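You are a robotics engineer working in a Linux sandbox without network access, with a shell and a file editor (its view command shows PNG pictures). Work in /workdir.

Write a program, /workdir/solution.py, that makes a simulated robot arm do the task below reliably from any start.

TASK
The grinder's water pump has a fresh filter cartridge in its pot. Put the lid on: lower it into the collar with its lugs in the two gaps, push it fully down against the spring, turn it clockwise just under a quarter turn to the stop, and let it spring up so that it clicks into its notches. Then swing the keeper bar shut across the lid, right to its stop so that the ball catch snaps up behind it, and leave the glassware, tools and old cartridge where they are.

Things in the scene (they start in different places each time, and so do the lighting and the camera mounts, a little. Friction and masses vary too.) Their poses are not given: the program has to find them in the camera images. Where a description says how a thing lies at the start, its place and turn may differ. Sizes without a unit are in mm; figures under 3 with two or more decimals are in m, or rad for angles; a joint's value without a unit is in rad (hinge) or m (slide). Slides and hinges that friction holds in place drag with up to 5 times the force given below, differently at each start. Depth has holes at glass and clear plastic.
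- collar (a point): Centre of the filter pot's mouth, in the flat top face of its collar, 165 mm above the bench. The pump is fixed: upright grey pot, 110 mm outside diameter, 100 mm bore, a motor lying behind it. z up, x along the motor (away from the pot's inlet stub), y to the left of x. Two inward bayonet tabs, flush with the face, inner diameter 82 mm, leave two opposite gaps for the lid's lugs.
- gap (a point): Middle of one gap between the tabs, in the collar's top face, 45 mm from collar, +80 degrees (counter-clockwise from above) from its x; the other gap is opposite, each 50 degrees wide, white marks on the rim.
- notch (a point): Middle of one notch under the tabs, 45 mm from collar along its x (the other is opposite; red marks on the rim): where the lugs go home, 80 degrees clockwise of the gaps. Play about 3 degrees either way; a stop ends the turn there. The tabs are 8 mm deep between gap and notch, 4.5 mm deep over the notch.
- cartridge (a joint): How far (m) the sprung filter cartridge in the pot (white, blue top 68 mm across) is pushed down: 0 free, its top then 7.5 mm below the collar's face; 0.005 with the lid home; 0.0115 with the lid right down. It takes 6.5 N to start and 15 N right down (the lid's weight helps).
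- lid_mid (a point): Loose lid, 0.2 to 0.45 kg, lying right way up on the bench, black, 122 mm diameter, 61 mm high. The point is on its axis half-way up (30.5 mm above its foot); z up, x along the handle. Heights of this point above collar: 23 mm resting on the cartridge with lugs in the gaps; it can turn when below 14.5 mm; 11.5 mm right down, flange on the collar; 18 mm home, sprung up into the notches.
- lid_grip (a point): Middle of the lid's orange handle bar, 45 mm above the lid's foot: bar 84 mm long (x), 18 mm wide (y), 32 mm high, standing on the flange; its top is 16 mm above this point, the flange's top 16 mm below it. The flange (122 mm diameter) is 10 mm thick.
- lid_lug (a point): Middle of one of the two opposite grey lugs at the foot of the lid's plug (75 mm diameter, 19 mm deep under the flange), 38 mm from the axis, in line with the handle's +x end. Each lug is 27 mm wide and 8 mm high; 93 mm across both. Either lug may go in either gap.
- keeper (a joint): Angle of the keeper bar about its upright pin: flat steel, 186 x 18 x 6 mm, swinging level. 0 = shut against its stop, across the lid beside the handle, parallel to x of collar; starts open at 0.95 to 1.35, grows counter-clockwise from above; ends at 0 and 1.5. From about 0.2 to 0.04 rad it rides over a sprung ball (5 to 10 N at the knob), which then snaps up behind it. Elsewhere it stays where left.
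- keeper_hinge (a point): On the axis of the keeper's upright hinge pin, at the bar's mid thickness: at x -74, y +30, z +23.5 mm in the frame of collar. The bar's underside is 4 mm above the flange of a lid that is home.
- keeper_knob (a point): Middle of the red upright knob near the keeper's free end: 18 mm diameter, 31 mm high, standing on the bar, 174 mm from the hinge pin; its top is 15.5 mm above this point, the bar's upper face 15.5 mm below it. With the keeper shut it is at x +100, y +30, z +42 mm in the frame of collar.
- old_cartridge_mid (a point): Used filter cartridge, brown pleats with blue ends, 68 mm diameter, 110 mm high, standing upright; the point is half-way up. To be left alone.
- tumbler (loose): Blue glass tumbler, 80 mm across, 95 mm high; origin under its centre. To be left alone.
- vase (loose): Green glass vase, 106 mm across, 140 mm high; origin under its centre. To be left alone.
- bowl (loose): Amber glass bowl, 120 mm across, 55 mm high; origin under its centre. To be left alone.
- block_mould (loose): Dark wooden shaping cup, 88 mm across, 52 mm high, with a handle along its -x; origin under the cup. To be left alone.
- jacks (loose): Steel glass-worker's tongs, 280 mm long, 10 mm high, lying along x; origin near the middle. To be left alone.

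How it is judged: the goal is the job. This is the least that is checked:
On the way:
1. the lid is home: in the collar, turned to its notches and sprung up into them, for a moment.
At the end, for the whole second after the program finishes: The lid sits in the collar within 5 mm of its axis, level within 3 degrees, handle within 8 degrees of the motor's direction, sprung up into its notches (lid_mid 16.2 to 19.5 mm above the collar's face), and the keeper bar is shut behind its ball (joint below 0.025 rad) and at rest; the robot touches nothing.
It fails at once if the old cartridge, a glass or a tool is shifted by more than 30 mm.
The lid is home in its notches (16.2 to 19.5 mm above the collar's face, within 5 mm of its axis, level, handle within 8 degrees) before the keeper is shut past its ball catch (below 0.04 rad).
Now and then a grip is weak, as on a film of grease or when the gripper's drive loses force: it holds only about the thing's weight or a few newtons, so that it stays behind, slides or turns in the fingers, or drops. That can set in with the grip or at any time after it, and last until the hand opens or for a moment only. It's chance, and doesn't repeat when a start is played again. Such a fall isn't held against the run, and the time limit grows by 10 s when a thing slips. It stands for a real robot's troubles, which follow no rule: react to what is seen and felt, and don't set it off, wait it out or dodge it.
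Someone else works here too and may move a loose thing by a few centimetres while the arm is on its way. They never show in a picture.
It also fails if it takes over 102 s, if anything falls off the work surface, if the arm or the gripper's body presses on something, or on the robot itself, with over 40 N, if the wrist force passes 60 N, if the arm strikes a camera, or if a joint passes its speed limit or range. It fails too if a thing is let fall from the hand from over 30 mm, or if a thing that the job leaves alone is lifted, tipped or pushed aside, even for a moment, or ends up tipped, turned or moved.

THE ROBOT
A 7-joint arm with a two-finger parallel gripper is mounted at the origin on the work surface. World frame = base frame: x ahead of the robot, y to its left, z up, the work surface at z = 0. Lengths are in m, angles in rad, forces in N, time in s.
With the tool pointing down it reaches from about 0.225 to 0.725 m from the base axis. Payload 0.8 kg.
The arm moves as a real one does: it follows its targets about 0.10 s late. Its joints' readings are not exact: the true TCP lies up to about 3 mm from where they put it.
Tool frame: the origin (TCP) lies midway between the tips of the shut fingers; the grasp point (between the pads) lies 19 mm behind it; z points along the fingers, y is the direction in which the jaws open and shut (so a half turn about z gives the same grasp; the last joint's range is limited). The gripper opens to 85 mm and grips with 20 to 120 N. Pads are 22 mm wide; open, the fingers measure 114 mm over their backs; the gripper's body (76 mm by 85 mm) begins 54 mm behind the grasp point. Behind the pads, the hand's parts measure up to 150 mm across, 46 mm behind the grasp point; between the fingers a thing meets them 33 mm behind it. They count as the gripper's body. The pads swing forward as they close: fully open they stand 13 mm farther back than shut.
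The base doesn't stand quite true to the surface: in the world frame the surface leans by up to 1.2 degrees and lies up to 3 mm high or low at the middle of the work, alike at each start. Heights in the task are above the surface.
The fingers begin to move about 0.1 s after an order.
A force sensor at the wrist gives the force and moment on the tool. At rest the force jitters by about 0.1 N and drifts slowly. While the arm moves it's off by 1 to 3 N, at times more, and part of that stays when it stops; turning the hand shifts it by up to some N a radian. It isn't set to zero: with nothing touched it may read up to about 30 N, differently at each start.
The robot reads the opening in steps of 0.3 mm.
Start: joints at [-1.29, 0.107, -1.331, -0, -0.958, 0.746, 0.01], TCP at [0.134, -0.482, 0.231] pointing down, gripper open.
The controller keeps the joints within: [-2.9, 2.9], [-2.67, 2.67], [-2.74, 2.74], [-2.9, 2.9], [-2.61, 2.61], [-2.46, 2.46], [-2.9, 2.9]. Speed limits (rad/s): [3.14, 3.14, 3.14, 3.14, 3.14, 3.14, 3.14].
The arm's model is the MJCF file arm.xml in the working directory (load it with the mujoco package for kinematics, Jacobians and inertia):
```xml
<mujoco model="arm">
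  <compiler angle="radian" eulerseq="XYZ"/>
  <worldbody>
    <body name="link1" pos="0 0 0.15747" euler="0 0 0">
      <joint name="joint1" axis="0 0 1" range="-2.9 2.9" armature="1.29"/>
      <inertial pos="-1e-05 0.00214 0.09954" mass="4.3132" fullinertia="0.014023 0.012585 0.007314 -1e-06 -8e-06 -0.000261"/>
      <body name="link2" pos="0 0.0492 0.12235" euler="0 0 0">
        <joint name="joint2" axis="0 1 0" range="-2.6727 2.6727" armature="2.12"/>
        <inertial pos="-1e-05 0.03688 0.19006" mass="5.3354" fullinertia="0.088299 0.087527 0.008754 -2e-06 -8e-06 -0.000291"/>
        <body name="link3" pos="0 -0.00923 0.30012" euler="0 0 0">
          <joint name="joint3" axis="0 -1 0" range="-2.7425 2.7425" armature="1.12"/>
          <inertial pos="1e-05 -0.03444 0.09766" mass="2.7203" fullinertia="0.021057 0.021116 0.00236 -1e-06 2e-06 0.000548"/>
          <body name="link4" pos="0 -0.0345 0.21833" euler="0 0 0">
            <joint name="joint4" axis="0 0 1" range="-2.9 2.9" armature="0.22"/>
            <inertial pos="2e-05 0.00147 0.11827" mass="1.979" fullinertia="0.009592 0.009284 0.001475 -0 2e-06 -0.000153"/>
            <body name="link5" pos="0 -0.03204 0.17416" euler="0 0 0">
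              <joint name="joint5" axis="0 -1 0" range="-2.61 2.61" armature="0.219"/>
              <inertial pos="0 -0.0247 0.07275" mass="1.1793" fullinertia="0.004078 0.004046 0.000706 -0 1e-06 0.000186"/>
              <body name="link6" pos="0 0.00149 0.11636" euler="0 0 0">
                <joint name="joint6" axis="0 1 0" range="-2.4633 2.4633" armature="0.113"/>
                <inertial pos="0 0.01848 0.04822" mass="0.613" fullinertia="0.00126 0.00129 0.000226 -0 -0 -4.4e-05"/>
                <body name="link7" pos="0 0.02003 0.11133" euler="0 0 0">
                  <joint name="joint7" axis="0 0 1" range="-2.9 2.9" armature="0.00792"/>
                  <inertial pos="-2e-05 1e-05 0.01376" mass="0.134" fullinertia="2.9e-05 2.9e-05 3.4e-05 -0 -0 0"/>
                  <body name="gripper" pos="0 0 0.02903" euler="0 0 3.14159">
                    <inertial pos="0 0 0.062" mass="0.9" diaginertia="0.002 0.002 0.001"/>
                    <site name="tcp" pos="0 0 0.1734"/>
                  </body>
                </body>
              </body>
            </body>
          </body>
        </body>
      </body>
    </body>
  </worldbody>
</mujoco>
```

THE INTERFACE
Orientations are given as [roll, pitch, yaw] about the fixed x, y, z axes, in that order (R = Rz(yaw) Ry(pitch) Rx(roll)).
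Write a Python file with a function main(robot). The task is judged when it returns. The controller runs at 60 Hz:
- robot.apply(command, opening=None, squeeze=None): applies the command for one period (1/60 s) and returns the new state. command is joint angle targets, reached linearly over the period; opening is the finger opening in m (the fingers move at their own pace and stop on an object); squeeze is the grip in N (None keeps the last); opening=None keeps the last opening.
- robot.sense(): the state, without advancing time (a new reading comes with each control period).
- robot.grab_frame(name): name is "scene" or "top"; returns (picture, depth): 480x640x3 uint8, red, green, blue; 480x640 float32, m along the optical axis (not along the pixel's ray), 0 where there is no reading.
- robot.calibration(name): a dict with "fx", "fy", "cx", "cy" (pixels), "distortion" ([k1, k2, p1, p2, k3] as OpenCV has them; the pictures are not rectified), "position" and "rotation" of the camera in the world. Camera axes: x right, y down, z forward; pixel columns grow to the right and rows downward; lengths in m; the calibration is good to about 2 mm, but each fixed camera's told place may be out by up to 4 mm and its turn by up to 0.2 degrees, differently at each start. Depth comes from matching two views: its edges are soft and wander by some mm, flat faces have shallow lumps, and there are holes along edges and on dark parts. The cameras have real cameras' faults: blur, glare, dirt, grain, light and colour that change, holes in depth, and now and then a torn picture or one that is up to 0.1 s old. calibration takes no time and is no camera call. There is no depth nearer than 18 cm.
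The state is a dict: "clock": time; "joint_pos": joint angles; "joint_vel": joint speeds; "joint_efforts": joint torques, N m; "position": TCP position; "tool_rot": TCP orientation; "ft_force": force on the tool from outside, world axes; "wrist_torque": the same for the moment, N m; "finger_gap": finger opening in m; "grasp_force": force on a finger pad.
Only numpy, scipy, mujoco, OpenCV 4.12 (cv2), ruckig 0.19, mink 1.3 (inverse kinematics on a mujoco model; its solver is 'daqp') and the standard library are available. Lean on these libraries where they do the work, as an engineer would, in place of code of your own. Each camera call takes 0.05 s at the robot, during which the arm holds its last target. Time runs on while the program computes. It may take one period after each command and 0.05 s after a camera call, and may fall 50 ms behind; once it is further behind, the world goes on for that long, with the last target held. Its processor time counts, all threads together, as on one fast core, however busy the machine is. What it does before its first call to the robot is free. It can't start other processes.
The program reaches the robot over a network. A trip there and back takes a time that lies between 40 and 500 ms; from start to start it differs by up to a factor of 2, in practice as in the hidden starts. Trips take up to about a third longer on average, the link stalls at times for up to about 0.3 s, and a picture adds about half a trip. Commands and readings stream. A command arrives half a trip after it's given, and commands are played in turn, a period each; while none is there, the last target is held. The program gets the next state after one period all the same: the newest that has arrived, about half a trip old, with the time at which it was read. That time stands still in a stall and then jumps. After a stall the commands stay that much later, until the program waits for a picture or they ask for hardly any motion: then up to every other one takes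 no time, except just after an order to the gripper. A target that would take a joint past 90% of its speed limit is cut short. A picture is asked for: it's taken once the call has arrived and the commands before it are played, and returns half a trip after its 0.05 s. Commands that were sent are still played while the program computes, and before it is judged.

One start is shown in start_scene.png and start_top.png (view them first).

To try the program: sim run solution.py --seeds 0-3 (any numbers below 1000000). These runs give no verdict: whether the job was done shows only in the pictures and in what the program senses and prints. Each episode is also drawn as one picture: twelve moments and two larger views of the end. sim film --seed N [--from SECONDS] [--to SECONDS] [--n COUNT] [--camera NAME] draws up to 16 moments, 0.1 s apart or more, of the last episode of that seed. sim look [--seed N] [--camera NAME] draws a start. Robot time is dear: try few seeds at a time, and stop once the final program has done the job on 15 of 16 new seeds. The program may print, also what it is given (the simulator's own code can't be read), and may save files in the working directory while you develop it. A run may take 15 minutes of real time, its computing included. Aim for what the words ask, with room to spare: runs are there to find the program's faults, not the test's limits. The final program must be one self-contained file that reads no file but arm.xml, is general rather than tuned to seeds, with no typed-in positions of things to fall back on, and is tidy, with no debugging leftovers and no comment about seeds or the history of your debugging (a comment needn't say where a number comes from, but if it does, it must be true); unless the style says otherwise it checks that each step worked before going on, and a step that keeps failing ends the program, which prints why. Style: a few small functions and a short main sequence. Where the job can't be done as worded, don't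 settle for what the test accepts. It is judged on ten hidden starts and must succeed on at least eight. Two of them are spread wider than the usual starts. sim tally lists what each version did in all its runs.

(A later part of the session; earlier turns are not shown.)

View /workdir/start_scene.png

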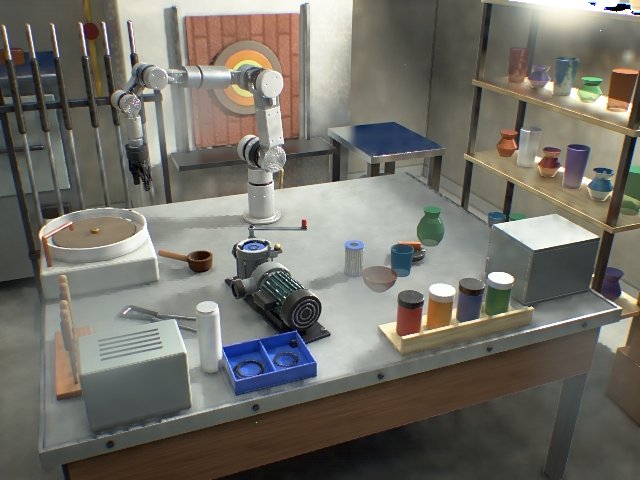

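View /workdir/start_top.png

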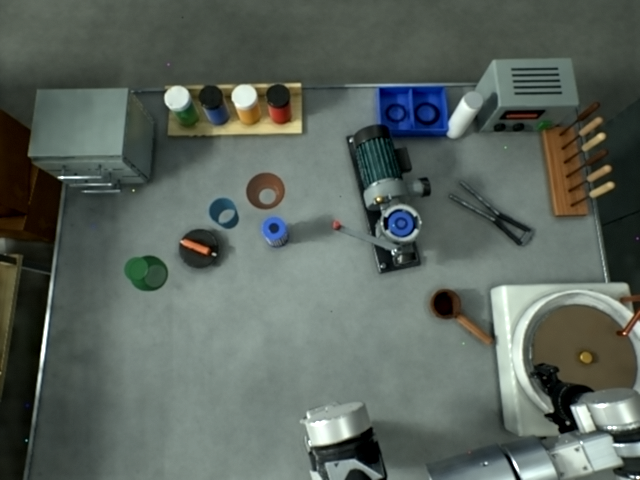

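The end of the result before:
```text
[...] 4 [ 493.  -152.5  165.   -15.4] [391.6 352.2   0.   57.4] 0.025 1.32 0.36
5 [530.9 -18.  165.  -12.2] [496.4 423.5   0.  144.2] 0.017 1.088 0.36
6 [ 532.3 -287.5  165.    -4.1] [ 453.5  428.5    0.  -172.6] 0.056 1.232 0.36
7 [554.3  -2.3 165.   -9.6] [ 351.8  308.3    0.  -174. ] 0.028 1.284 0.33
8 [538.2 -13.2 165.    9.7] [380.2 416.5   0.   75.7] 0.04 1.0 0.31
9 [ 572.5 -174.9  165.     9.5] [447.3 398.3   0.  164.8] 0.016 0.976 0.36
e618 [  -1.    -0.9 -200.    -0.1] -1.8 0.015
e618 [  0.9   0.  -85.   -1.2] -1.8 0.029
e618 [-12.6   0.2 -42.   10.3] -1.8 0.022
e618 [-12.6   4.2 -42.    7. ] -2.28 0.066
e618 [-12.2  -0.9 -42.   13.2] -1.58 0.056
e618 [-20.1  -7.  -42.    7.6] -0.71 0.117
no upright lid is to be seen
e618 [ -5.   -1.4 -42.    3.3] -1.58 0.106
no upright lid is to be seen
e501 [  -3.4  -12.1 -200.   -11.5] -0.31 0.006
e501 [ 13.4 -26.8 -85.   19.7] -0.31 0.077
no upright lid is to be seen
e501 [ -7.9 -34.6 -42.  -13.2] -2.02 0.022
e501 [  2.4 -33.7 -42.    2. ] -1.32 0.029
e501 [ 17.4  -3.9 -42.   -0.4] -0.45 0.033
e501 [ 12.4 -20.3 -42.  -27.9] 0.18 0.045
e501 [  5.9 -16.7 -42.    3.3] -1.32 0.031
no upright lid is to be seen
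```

```bash
cd /workdir; cat > t3.py <<'E'
from t2 import *
import solution as S
fl=S.fit_layers;rec=[]
def spy(v,L,g,m):
    r=fl(v,L,g,m);rec.append((np.array(g),m,r));return r
S.fit_layers=spy
def tile(v,xy,foot,n=270):
    rec.clear()
    try: l,t=find_lid(v,foot)
    except Trouble as w: print(w)
    i,j=np.argwhere(v.around(xy,foot+.03,.01)).mean(0).astype(int);k=36 if foot<.1 else 45;sl=np.s_[i-k:i+k,j-k:j+k]
    a=v.rgb[sl][...,::-1].clip(0,255).astype(np.uint8)
    h=v.height[sl]-foot;e=cv2.applyColorMap(((np.nan_to_num(h)+.02)/.13*255).clip(0,255).astype(np.uint8),cv2.COLORMAP_TURBO);e[np.isnan(h)]=0
    b=a.copy()
    if rec:
        b[~rec[-1][1][sl]]=(90,0,0);print('guess',(rec[0][0]-[*xy,foot,0])*U,'fit',(rec[-1][2]-[*xy,foot,0])*U)
    return np.vstack([cv2.resize(x,(n,n),interpolation=cv2.INTER_NEAREST) for x in(a,e,b)])
if __name__=='__main__':
  R=[]
  for f in('e618','e501'):
    r=[]
    for d in pickle.load(open(f'data/{f}.pkl','rb'))['shots'][:8]:
        print(round(wrap(d['pose'][3],np.pi)*57.3),end=' ')
        r.append(tile(View(F(d)),d['s']['position'][:2],d['pose'][2]-.042 if d['s']['finger_gap']<.03 else 0,240))
    R.append(np.hstack(r))
  cv2.imwrite('pics/a.png',np.vstack(R))
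E
python t3.py
```

View /workdir/pics/a.png

```text
77 guess [-3.  -1.9  0.  75.4] fit [-1.  -0.9  0.  77. ]
77 guess [-4.3 -2.3  0.  78.2] fit [ 0.9  0.   0.  75.9]
77 guess [-6.6  2.1  0.  81.2] fit [-12.6   0.2   0.   87.4]
49 guess [-8.8  5.3  0.  57.9] fit [-12.6   4.2   0.   56.4]
90 guess [-2.5  3.3  0.  88.8] fit [-12.2  -0.9   0.  102.7]
-41 guess [  1.2   3.5   0.  134.6] fit [-20.1  -7.    0.  147. ]
-5 no upright lid is to be seen
90 guess [-7.3  0.5  0.  91.8] fit [-5.  -1.4  0.  92.8]
-18 guess [ -1.   -2.8   0.  161.7] fit [ -3.4 -12.1   0.  150.7]
-18 guess [ 15.9 -13.    0.  165.8] fit [ 13.4 -26.8   0.  181.9]
-18 no upright lid is to be seen
64 guess [ -1.3 -10.6   0.   61.6] fit [ -7.9 -34.6   0.   51.2]
-75 guess [  8.2 -10.3   0.  106.2] fit [  2.4 -33.7   0.  106.6]
-26 guess [ 15.5  -3.4   0.  154. ] fit [ 17.4  -3.9   0.  154. ]
11 guess [  17.     2.9    0.  -173.1] fit [  12.4  -20.3    0.  -197.4]
-75 guess [  9.7 -12.2   0.   99.1] fit [  5.9 -16.7   0.  107.9]
```

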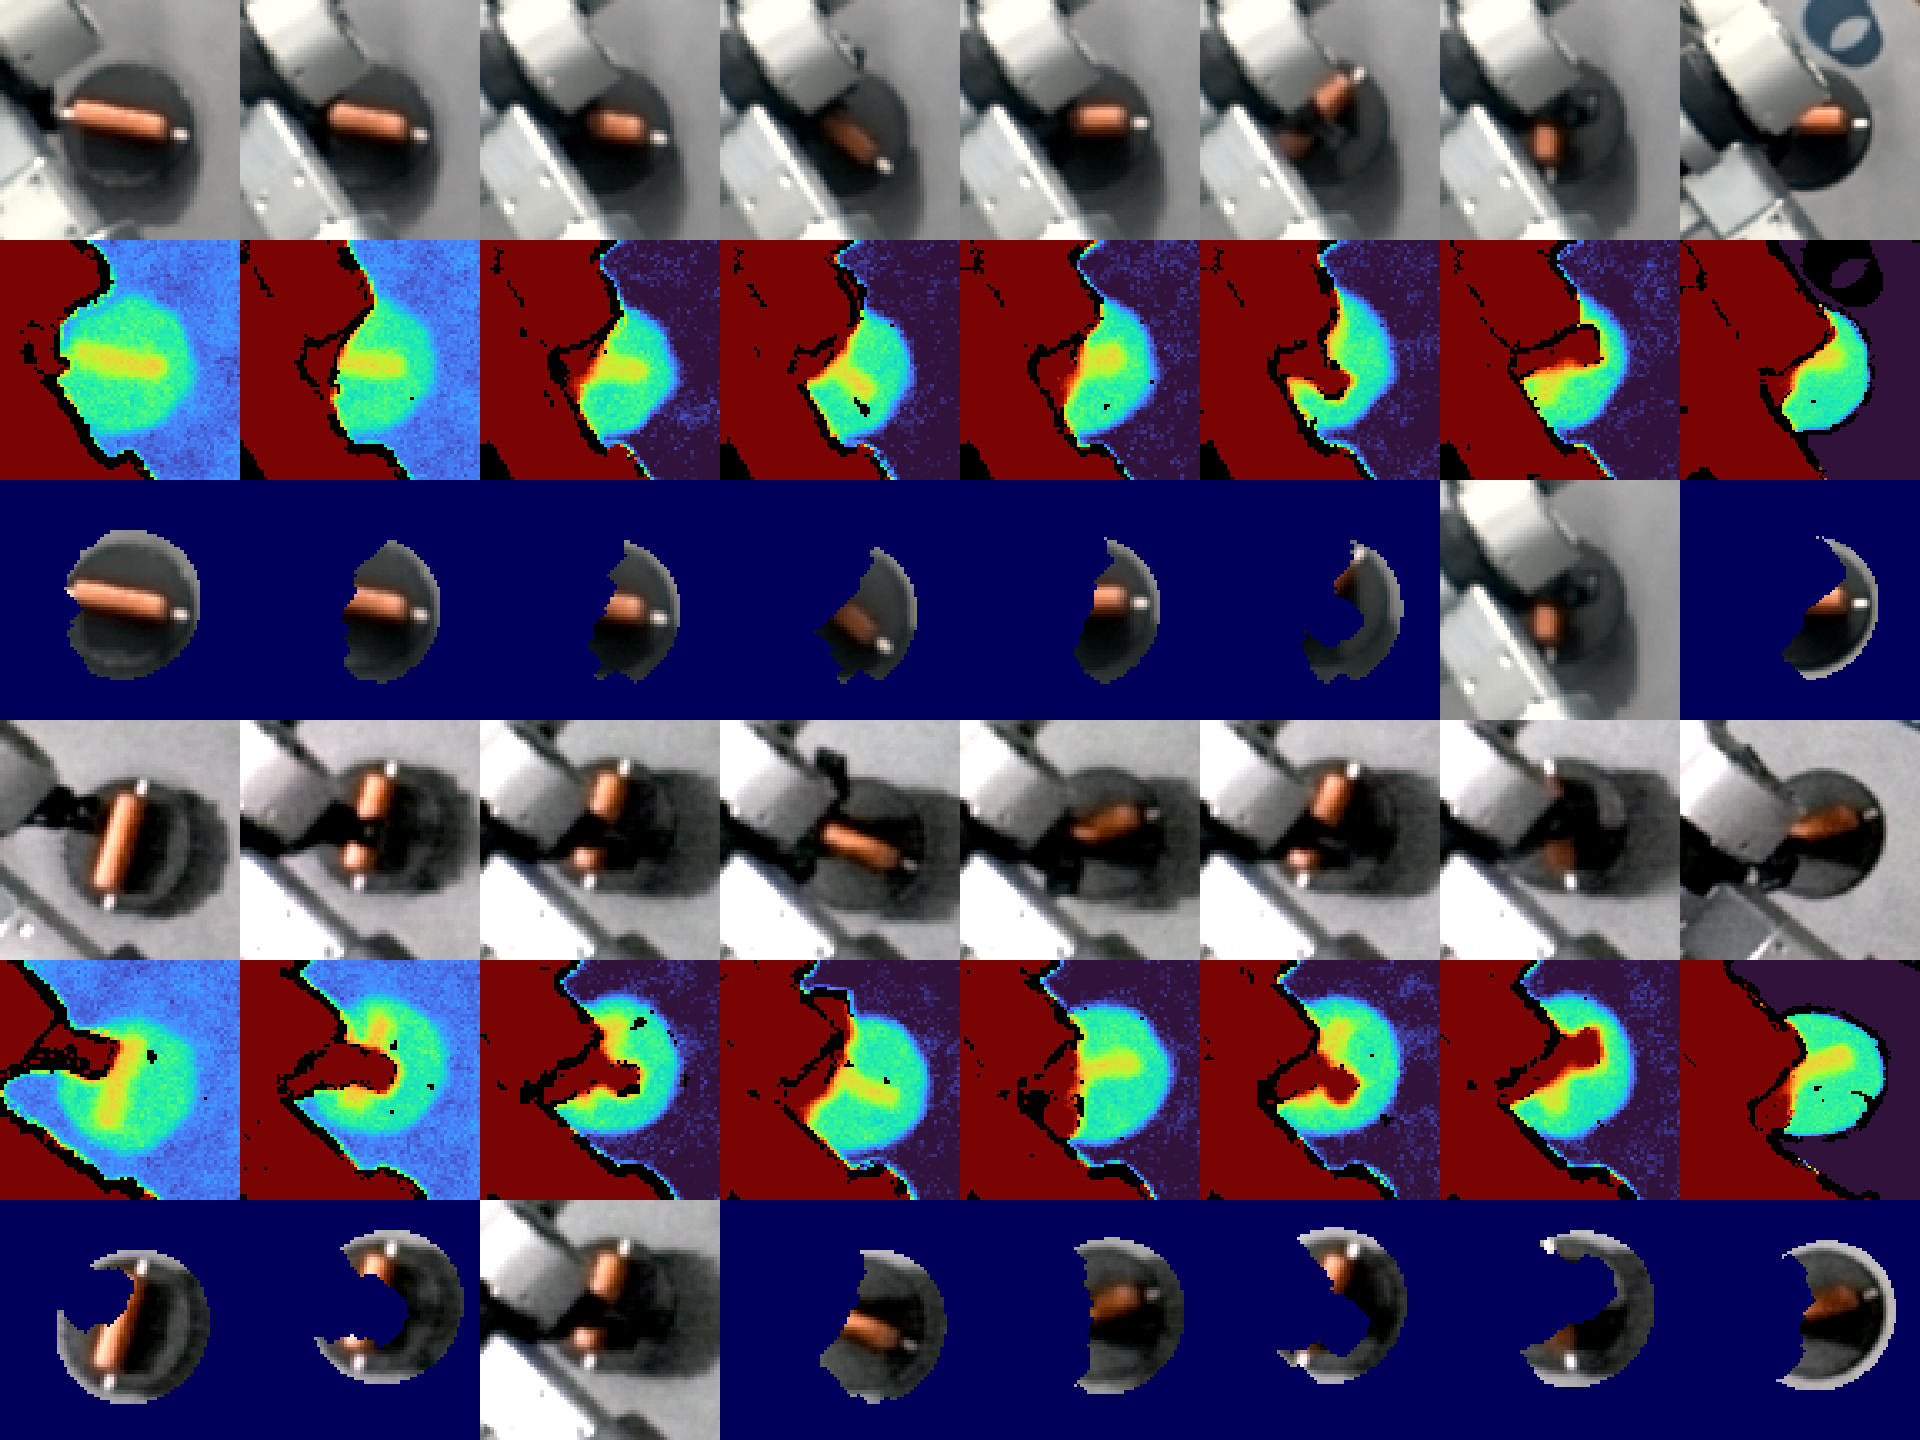

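```bash
cd /workdir; python - <<'E'
s=open('solution.py').read()
def rep(a,b):
    global s
    assert s.count(a)==1,a
    s=s.replace(a,b)
def fn(name,nxt,new):
    global s
    i=s.index('def '+name+'(');j=s.index('def '+nxt+'(')
    s=s[:i]+new.lstrip('\n')+'\n\n'+s[j:]
fn('fit_layers','find_collar','''
def fit_layers(view, layers, guess, mask, free=(0, 1, 3)):
    """Refine the free parts of a pose so that the layers, in whatever colours suit best, match the picture."""
    spots = [view.at_height(mask, guess[2] + height) for height, _ in layers]
    seen, steps = view.rgb[mask], np.diag([0.001, 0.001, 0.001, 0.02])[list(free)]

    def misfit(change):
        pose, cover = guess + change @ steps, np.ones((len(seen), 1))
        for xy, (_, outline) in zip(spots, layers):
            alpha = expit(outline(*turned(xy - pose[:2], -pose[3]).T) / 0.0011)[:, None]
            cover = np.hstack([cover * (1 - alpha), alpha])
        return (cover @ np.linalg.lstsq(cover, seen, rcond=None)[0] - seen).ravel()

    return guess + least_squares(misfit, np.zeros(len(free)), loss="soft_l1", f_scale=15, max_nfev=20).x @ steps
''')
fn('find_lid','find_keeper','''
def hidden(view, foot):
    """Pixels where something higher than the lid may be in the way."""
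    return ndimage.binary_dilation(view.height > foot + HANDLE_TOP + 0.025, iterations=5)


def flange_level(view, lid):
    """How much higher the flange is than the lid's pose says, and its tilt."""
    xy = turned(view.at_height(..., lid[2] + FLANGE_TOP) - lid[:2], -lid[3])
    above = view.height - lid[2] - FLANGE_TOP
    mask = (length(xy) < 0.05) & (abs(xy[..., 1]) > 0.022) & (abs(above) < 0.04) & ~hidden(view, lid[2])
    require(mask.sum() > 30, "the lid's flange is not to be seen")
    middle = np.median(above[mask])
    plane = fit_plane(xy[mask] - xy[mask].mean(0), above[mask] - middle, (0.02, 0.008, 0.005))
    return middle + plane[2], length(plane[:2])


def find_lid(view):
    """Pose of the lid at rest: an orange bar on a disc. Shadows blur its rim, so the fit stays inside it."""
    red, _, blue = np.moveaxis(view.rgb, -1, 0)
    orange = (red > 1.2 * blue + 12) & view.in_reach & (view.height > 0.035) & (view.height < 0.3)
    candidates = []
    for blob in [blob for blob in blobs(orange, 80) if blob.sum() < 900]:
        foot = max(np.percentile(view.height[blob], 70) - 0.056, 0.0)
        handle = view.at_height(blob, foot + 0.056)
        spread, axes = np.linalg.eigh(np.cov(handle.T))
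        centre, score = find_flange(view, handle.mean(0), foot)
        if score > 0.5 and length(centre - handle.mean(0)) < 0.025 and spread[1] > 3 * spread[0]:
            candidates.append((score, [*handle.mean(0), foot, bearing(axes[:, 1])]))
    require(candidates, "no upright lid is to be seen")
    lid = np.array(max(candidates)[1])
    lid[2] += flange_level(view, lid)[0]
    if lid[2] < 0.008:
        lid[2] = 0.0
    for _ in range(2):
        lid = fit_layers(view, LID_LAYERS[2:], lid, view.around(lid[:2], lid[2] + FLANGE_TOP, 0.057))
    return lid


def find_held_lid(view, hand):
    """Pose of the lid in the hand, which hides half of it but fixes its yaw."""
    lid = hand - [0, 0, GRIP_HEIGHT, 0]
    lid[:2], score = find_flange(view, lid[:2], lid[2])
    sunk, tilt = flange_level(view, lid)
    require(score > 0.2 and abs(sunk) < 0.009 and tilt < 0.2, "the lid has slid in the fingers")
    for _ in range(2):
        mask = view.around(lid[:2], lid[2] + FLANGE_TOP, 0.07) & ~hidden(view, lid[2])
        lid = fit_layers(view, LID_LAYERS, lid, mask, free=(0, 1))
    return lid
''')
fn('grip_lid','measure_grip','''
def over_lid(arm, lid, height):
    """The hand's pose at a height above the lid's foot, jaws across the handle."""
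    handy = bearing(lid) - 0.7
    return np.array([*lid[:2] - arm.camera_error, lid[2] + height, handy + wrap(lid[3] - handy, np.pi)])


def approach_lid(arm, lid):
    """Come to just above the handle, following it if it was moved meanwhile; return the lid's pose."""
    arm.step(arm.target, opening=OPENING)
    for looks_left in (2, 1, 0):
        hover = over_lid(arm, lid, 0.08)
        arm.travel(hover[:2], hover[3])
        arm.move(hover)
        if lid[2] > 0 or not looks_left:
            break
        centre, score = find_flange(arm.look(), lid[:2], lid[2])
        if 0 <= score < 0.3 or length(centre - lid[:2]) < 0.01:
            break
        lid = find_lid(arm.look_from_aside(lid))
    return lid


def grip_lid(arm, lid):
    arm.tare()
    bumped = arm.move(over_lid(arm, lid, GRIP_HEIGHT), 0.03, until=lambda: arm.felt[2] > 7)
    require(not bumped, "the fingers met something on the way down to the handle")
    arm.settle(1.0, opening=0.0, squeeze=100)
    check_grip(arm)
''')
rep("        lid = grip_lid(arm, lid)\n","        lid = approach_lid(arm, lid)\n        grip_lid(arm, lid)\n")
rep("lid, _ = find_lid(view, COLLAR_HEIGHT - 0.0125)","lid = find_lid(view)")
rep("find_lid(view)[0][:2]","find_lid(view)[:2]");rep("find_lid(view)[0]","find_lid(view)")
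open('solution.py','w').write(s)
E
sed -i 's/l,tilt=find_lid(v)$/l=find_lid(v);tilt=0/; s/l,tilt=find_lid(v,p.*else 0);/l=find_held_lid(v,p-[0,0,.006,0]);/' t2.py; OMP_NUM_THREADS=1 python t2.py
cat > tail.py <<'E'

# ---- development tracing
import pickle as _pk
np.set_printoptions(precision=1,suppress=True,linewidth=200)
_U=np.array([1e3,1e3,1e3,57.3]);_G={'tag':'','log':[],'frames':[]}
def _f(r):
    if isinstance(r,np.ndarray): return str(r*_U[:len(r)])
    if isinstance(r,tuple): return ' '.join(map(_f,r))
    return '' if r is None else ('%.4f'%r if isinstance(r,float) else '')
def _trace(n):
    f=globals()[n]
    def g(*a,**k):
        old=_G['tag'];_G['tag']=n;r=None
        try: r=f(*a,**k);return r
        finally:
            _G['tag']=old;A=a[0]
            if not(n=='find_flange' and old=='find_lid'):
                print('%.1f'%_G['r'].sense()['clock'],n,_f(r),*(('|',A.pose*_U,A.felt,'gap %.1f'%(A.gap*1e3),'e',A.camera_error*1e3) if isinstance(A,Arm) else ()))
    globals()[n]=g
for _n in 'find_collar find_lid find_flange flange_level find_keeper grip_lid measure_grip slide_into_gaps insert_lid turn_to_stop lock_lid put_back shut_keeper'.split(): _trace(_n)
class _R:
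    def __init__(s,r): s.r=r;s.sense=r.sense;s.calibration=r.calibration
    def grab_frame(s,n): f=s.r.grab_frame(n);_G['frames'].append(f);return f
    def apply(s,q,**k): return s.r.apply(q,**k)
_st=Arm.step
def _step(s,t,**k):
    _st(s,t,**k);_G['log'].append((_G['tag'],s.state['clock'],s.target,s.pose,s.felt,s.gap,s.state['grasp_force'],s.joints.q,len(_G['frames'])))
Arm.step=_step
_main=main
def main(robot):
    _G['r']=robot
    try: _main(_R(robot))
    finally:
        c=robot.calibration('top');k=int(c['position'][0]*1e7)%100000;print('log',k)
        _pk.dump(dict(log=_G['log'],top=_G['frames'],cal_top=c),open(f'data/r{k}.pkl','wb'))
E
cat > lg.py <<'E'
import sys,pickle,numpy as np
np.set_printoptions(precision=2,suppress=True,linewidth=200);U=np.array([1e3,1e3,1e3,57.3])
k,a,b,n=sys.argv[1:]
for l in [l for l in pickle.load(open(f'data/r{k}.pkl','rb'))['log'] if float(a)<l[1]<float(b)][::int(n)]:
    print(l[0][:8],'%.2f'%l[1],(l[3]*U).round(1),((l[2]-l[3])*U).round(1),l[4],'%.1f %.0f'%(l[5]*1e3,l[6]))
E
cat solution.py tail.py > dev.py; sim run dev.py --seeds 1-2
```

```text
0 [ 557.3 -177.5  165.   -17.1] [453.  390.7   0.  153.1] 0 1.184 0.22
1 [ 617.5 -143.8  165.    15.7] [520.9 345.6   0.   77.1] 0 1.184 0.21
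2 [ 500.5 -168.5  165.   -14.2] [454.7 447.2   0.  162.3] 0 1.08 0.21
3 [587.  -95.  165.    2.7] [ 351.3  396.6    0.  -162.5] 0 1.252 0.22
4 [ 493.  -152.5  165.   -15.4] [393.9 356.9   0.   57.3] 0 1.32 0.25
5 [530.9 -18.  165.  -12.2] [500.9 426.4   0.  144. ] 0 1.088 0.24
6 [ 532.3 -287.5  165.    -4.1] [ 449.4  431.1    0.  -172.1] 0 1.232 0.21
7 [554.3  -2.3 165.   -9.6] [ 352.   310.4    0.  -173.8] 0 1.284 0.22
8 [538.2 -13.2 165.    9.7] [381.  422.3   0.   75.7] 0 1.0 0.22
9 [ 572.5 -174.9  165.     9.5] [451.3 403.4   0.  167.9] 0 0.976 0.22
the lid's flange is not to be seen
the lid's flange is not to be seen
e618 [ -4.7   0.7 -42.    0. ] -1.8 0
e618 [-18.7  -1.8 -42.    0. ] -2.28 0
e618 [ -3.2   0.3 -42.    0. ] -1.58 0
the lid has slid in the fingers
e618 [-14.3   1.7 -42.    0. ] -0.08 0
e618 [ -3.2  -1.1 -42.    0. ] -1.58 0
the lid's flange is not to be seen
the lid's flange is not to be seen
the lid's flange is not to be seen
e501 [  9.5 -30.3 -42.    0. ] -0.31 0
e501 [ -9.  -31.4 -42.    0. ] -2.02 0
e501 [  0.1 -38.4 -42.    0. ] -1.32 0
e501 [ 17.   -4.1 -42.    0. ] -0.45 0
the lid has slid in the fingers
e501 [  5.9 -16.7 -42.    0. ] -1.32 0
the lid's flange is not to be seen
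seed 1: stopped at 16.48 s: the program stopped with an error, or used up its computing time (16.48 s, 0.53 s of it while the program computed)
  peaks (forces smoothed over 0.04 s; joint_speed as a share of its limit): {'wrist_N': 6.77, 'joint_speed': 0.62}
  printed:
    Traceback (most recent call last):
      File "/workdir/dev.py", line 621, in main
        try: _main(_R(robot))
             ~~~~~^^^^^^^^^^^
      File "/workdir/dev.py", line 570, in main
        fit_lid(arm, collar, find_lid(view), spot)
        ~~~~~~~^^^^^^^^^^^^^^^^^^^^^^^^^^^^^^^^^^^
      File "/workdir/dev.py", line 522, in fit_lid
        insert_lid(arm, collar, measure_grip(arm))
                                ~~~~~~~~~~~~^^^^^
      File "/workdir/dev.py", line 603, in g
        try: r=f(*a,**k);return r
               ~^^^^^^^^
      File "/workdir/dev.py", line 415, in measure_grip
        lid, tilt = find_lid(arm.look(), foot)
                    ~~~~~~~~^^^^^^^^^^^^^^^^^^
      File "/workdir/dev.py", line 603, in g
        try: r=f(*a,**k);return r
               ~^^^^^^^^
    TypeError: find_lid() takes 1 positional argument but 2 were given
    1.1 find_collar [ 617.5 -143.8  165.    15.7]
    1.1 flange_level 0.0002 0.0126
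    1.1 find_lid [520.9 345.6   0.   77.1]
    1.2 flange_level 0.0002 0.0126
    1.2 find_lid [520.9 345.6   0.   77.1]
    7.0 find_flange [516.9 345.6] 0.5492
    10.5 grip_lid  | [521.8 345.9  36.7  77.1] [ 0.8 -0.4  3.  -0.1 -0.1  0. ] gap 15.9 e [0. 0.]
    15.3 find_lid 
    15.3 measure_grip  | [372.1 363.3 279.9 -70.3] [ 1.2 -2.1 -3.8  0.  -0.   0. ] gap 15.9 e [0. 0.]
    log 92148
seed 2: stopped at 27.60 s: the program stopped with an error, or used up its computing time (27.6 s, 0.89 s of it while the program computed)
  peaks (forces smoothed over 0.04 s; joint_speed as a share of its limit): {'wrist_N': 6.9, 'joint_speed': 0.61}; upsets: ['lid was moved 19 mm at 6.1 s']
  printed:
    Traceback (most recent call last):
      File "/workdir/dev.py", line 621, in main
        try: _main(_R(robot))
             ~~~~~^^^^^^^^^^^
      File "/workdir/dev.py", line 570, in main
        fit_lid(arm, collar, find_lid(view), spot)
        ~~~~~~~^^^^^^^^^^^^^^^^^^^^^^^^^^^^^^^^^^^
      File "/workdir/dev.py", line 522, in fit_lid
        insert_lid(arm, collar, measure_grip(arm))
                                ~~~~~~~~~~~~^^^^^
      File "/workdir/dev.py", line 603, in g
        try: r=f(*a,**k);return r
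               ~^^^^^^^^
      File "/workdir/dev.py", line 415, in measure_grip
        lid, tilt = find_lid(arm.look(), foot)
                    ~~~~~~~~^^^^^^^^^^^^^^^^^^
      File "/workdir/dev.py", line 603, in g
        try: r=f(*a,**k);return r
               ~^^^^^^^^
    TypeError: find_lid() takes 1 positional argument but 2 were given
    1.5 find_collar [ 500.5 -168.5  165.   -14.2]
    1.5 flange_level -0.0007 0.0321
    1.6 find_lid [454.7 447.2   0.  162.3]
    1.6 flange_level -0.0007 0.0321
    1.7 find_lid [454.7 447.2   0.  162.3]
    8.7 find_flange [470.7 435.2] 0.5604
    13.1 flange_level -0.0004 0.0423
    13.1 find_lid [471.5 438.4   0.  162.4]
    18.0 find_flange [471.5 434.4] 0.5500
    21.6 grip_lid  | [472.3 438.8  36.7 -17.7] [ 0.3 -0.2  2.5 -0.1  0.   0. ] gap 15.9 e [0. 0.]
    26.3 find_lid 
    26.3 measure_grip  | [350.  384.6 280.  -66.9] [-0.1 -0.8 -4.1 -0.1 -0.1  0. ] gap 15.9 e [0. 0.]
    log 88704
seed 1 drawn, picture: /workdir/pics/film_14_1.png
seed 2 drawn, picture: /workdir/pics/film_14_2.png
2 run
```

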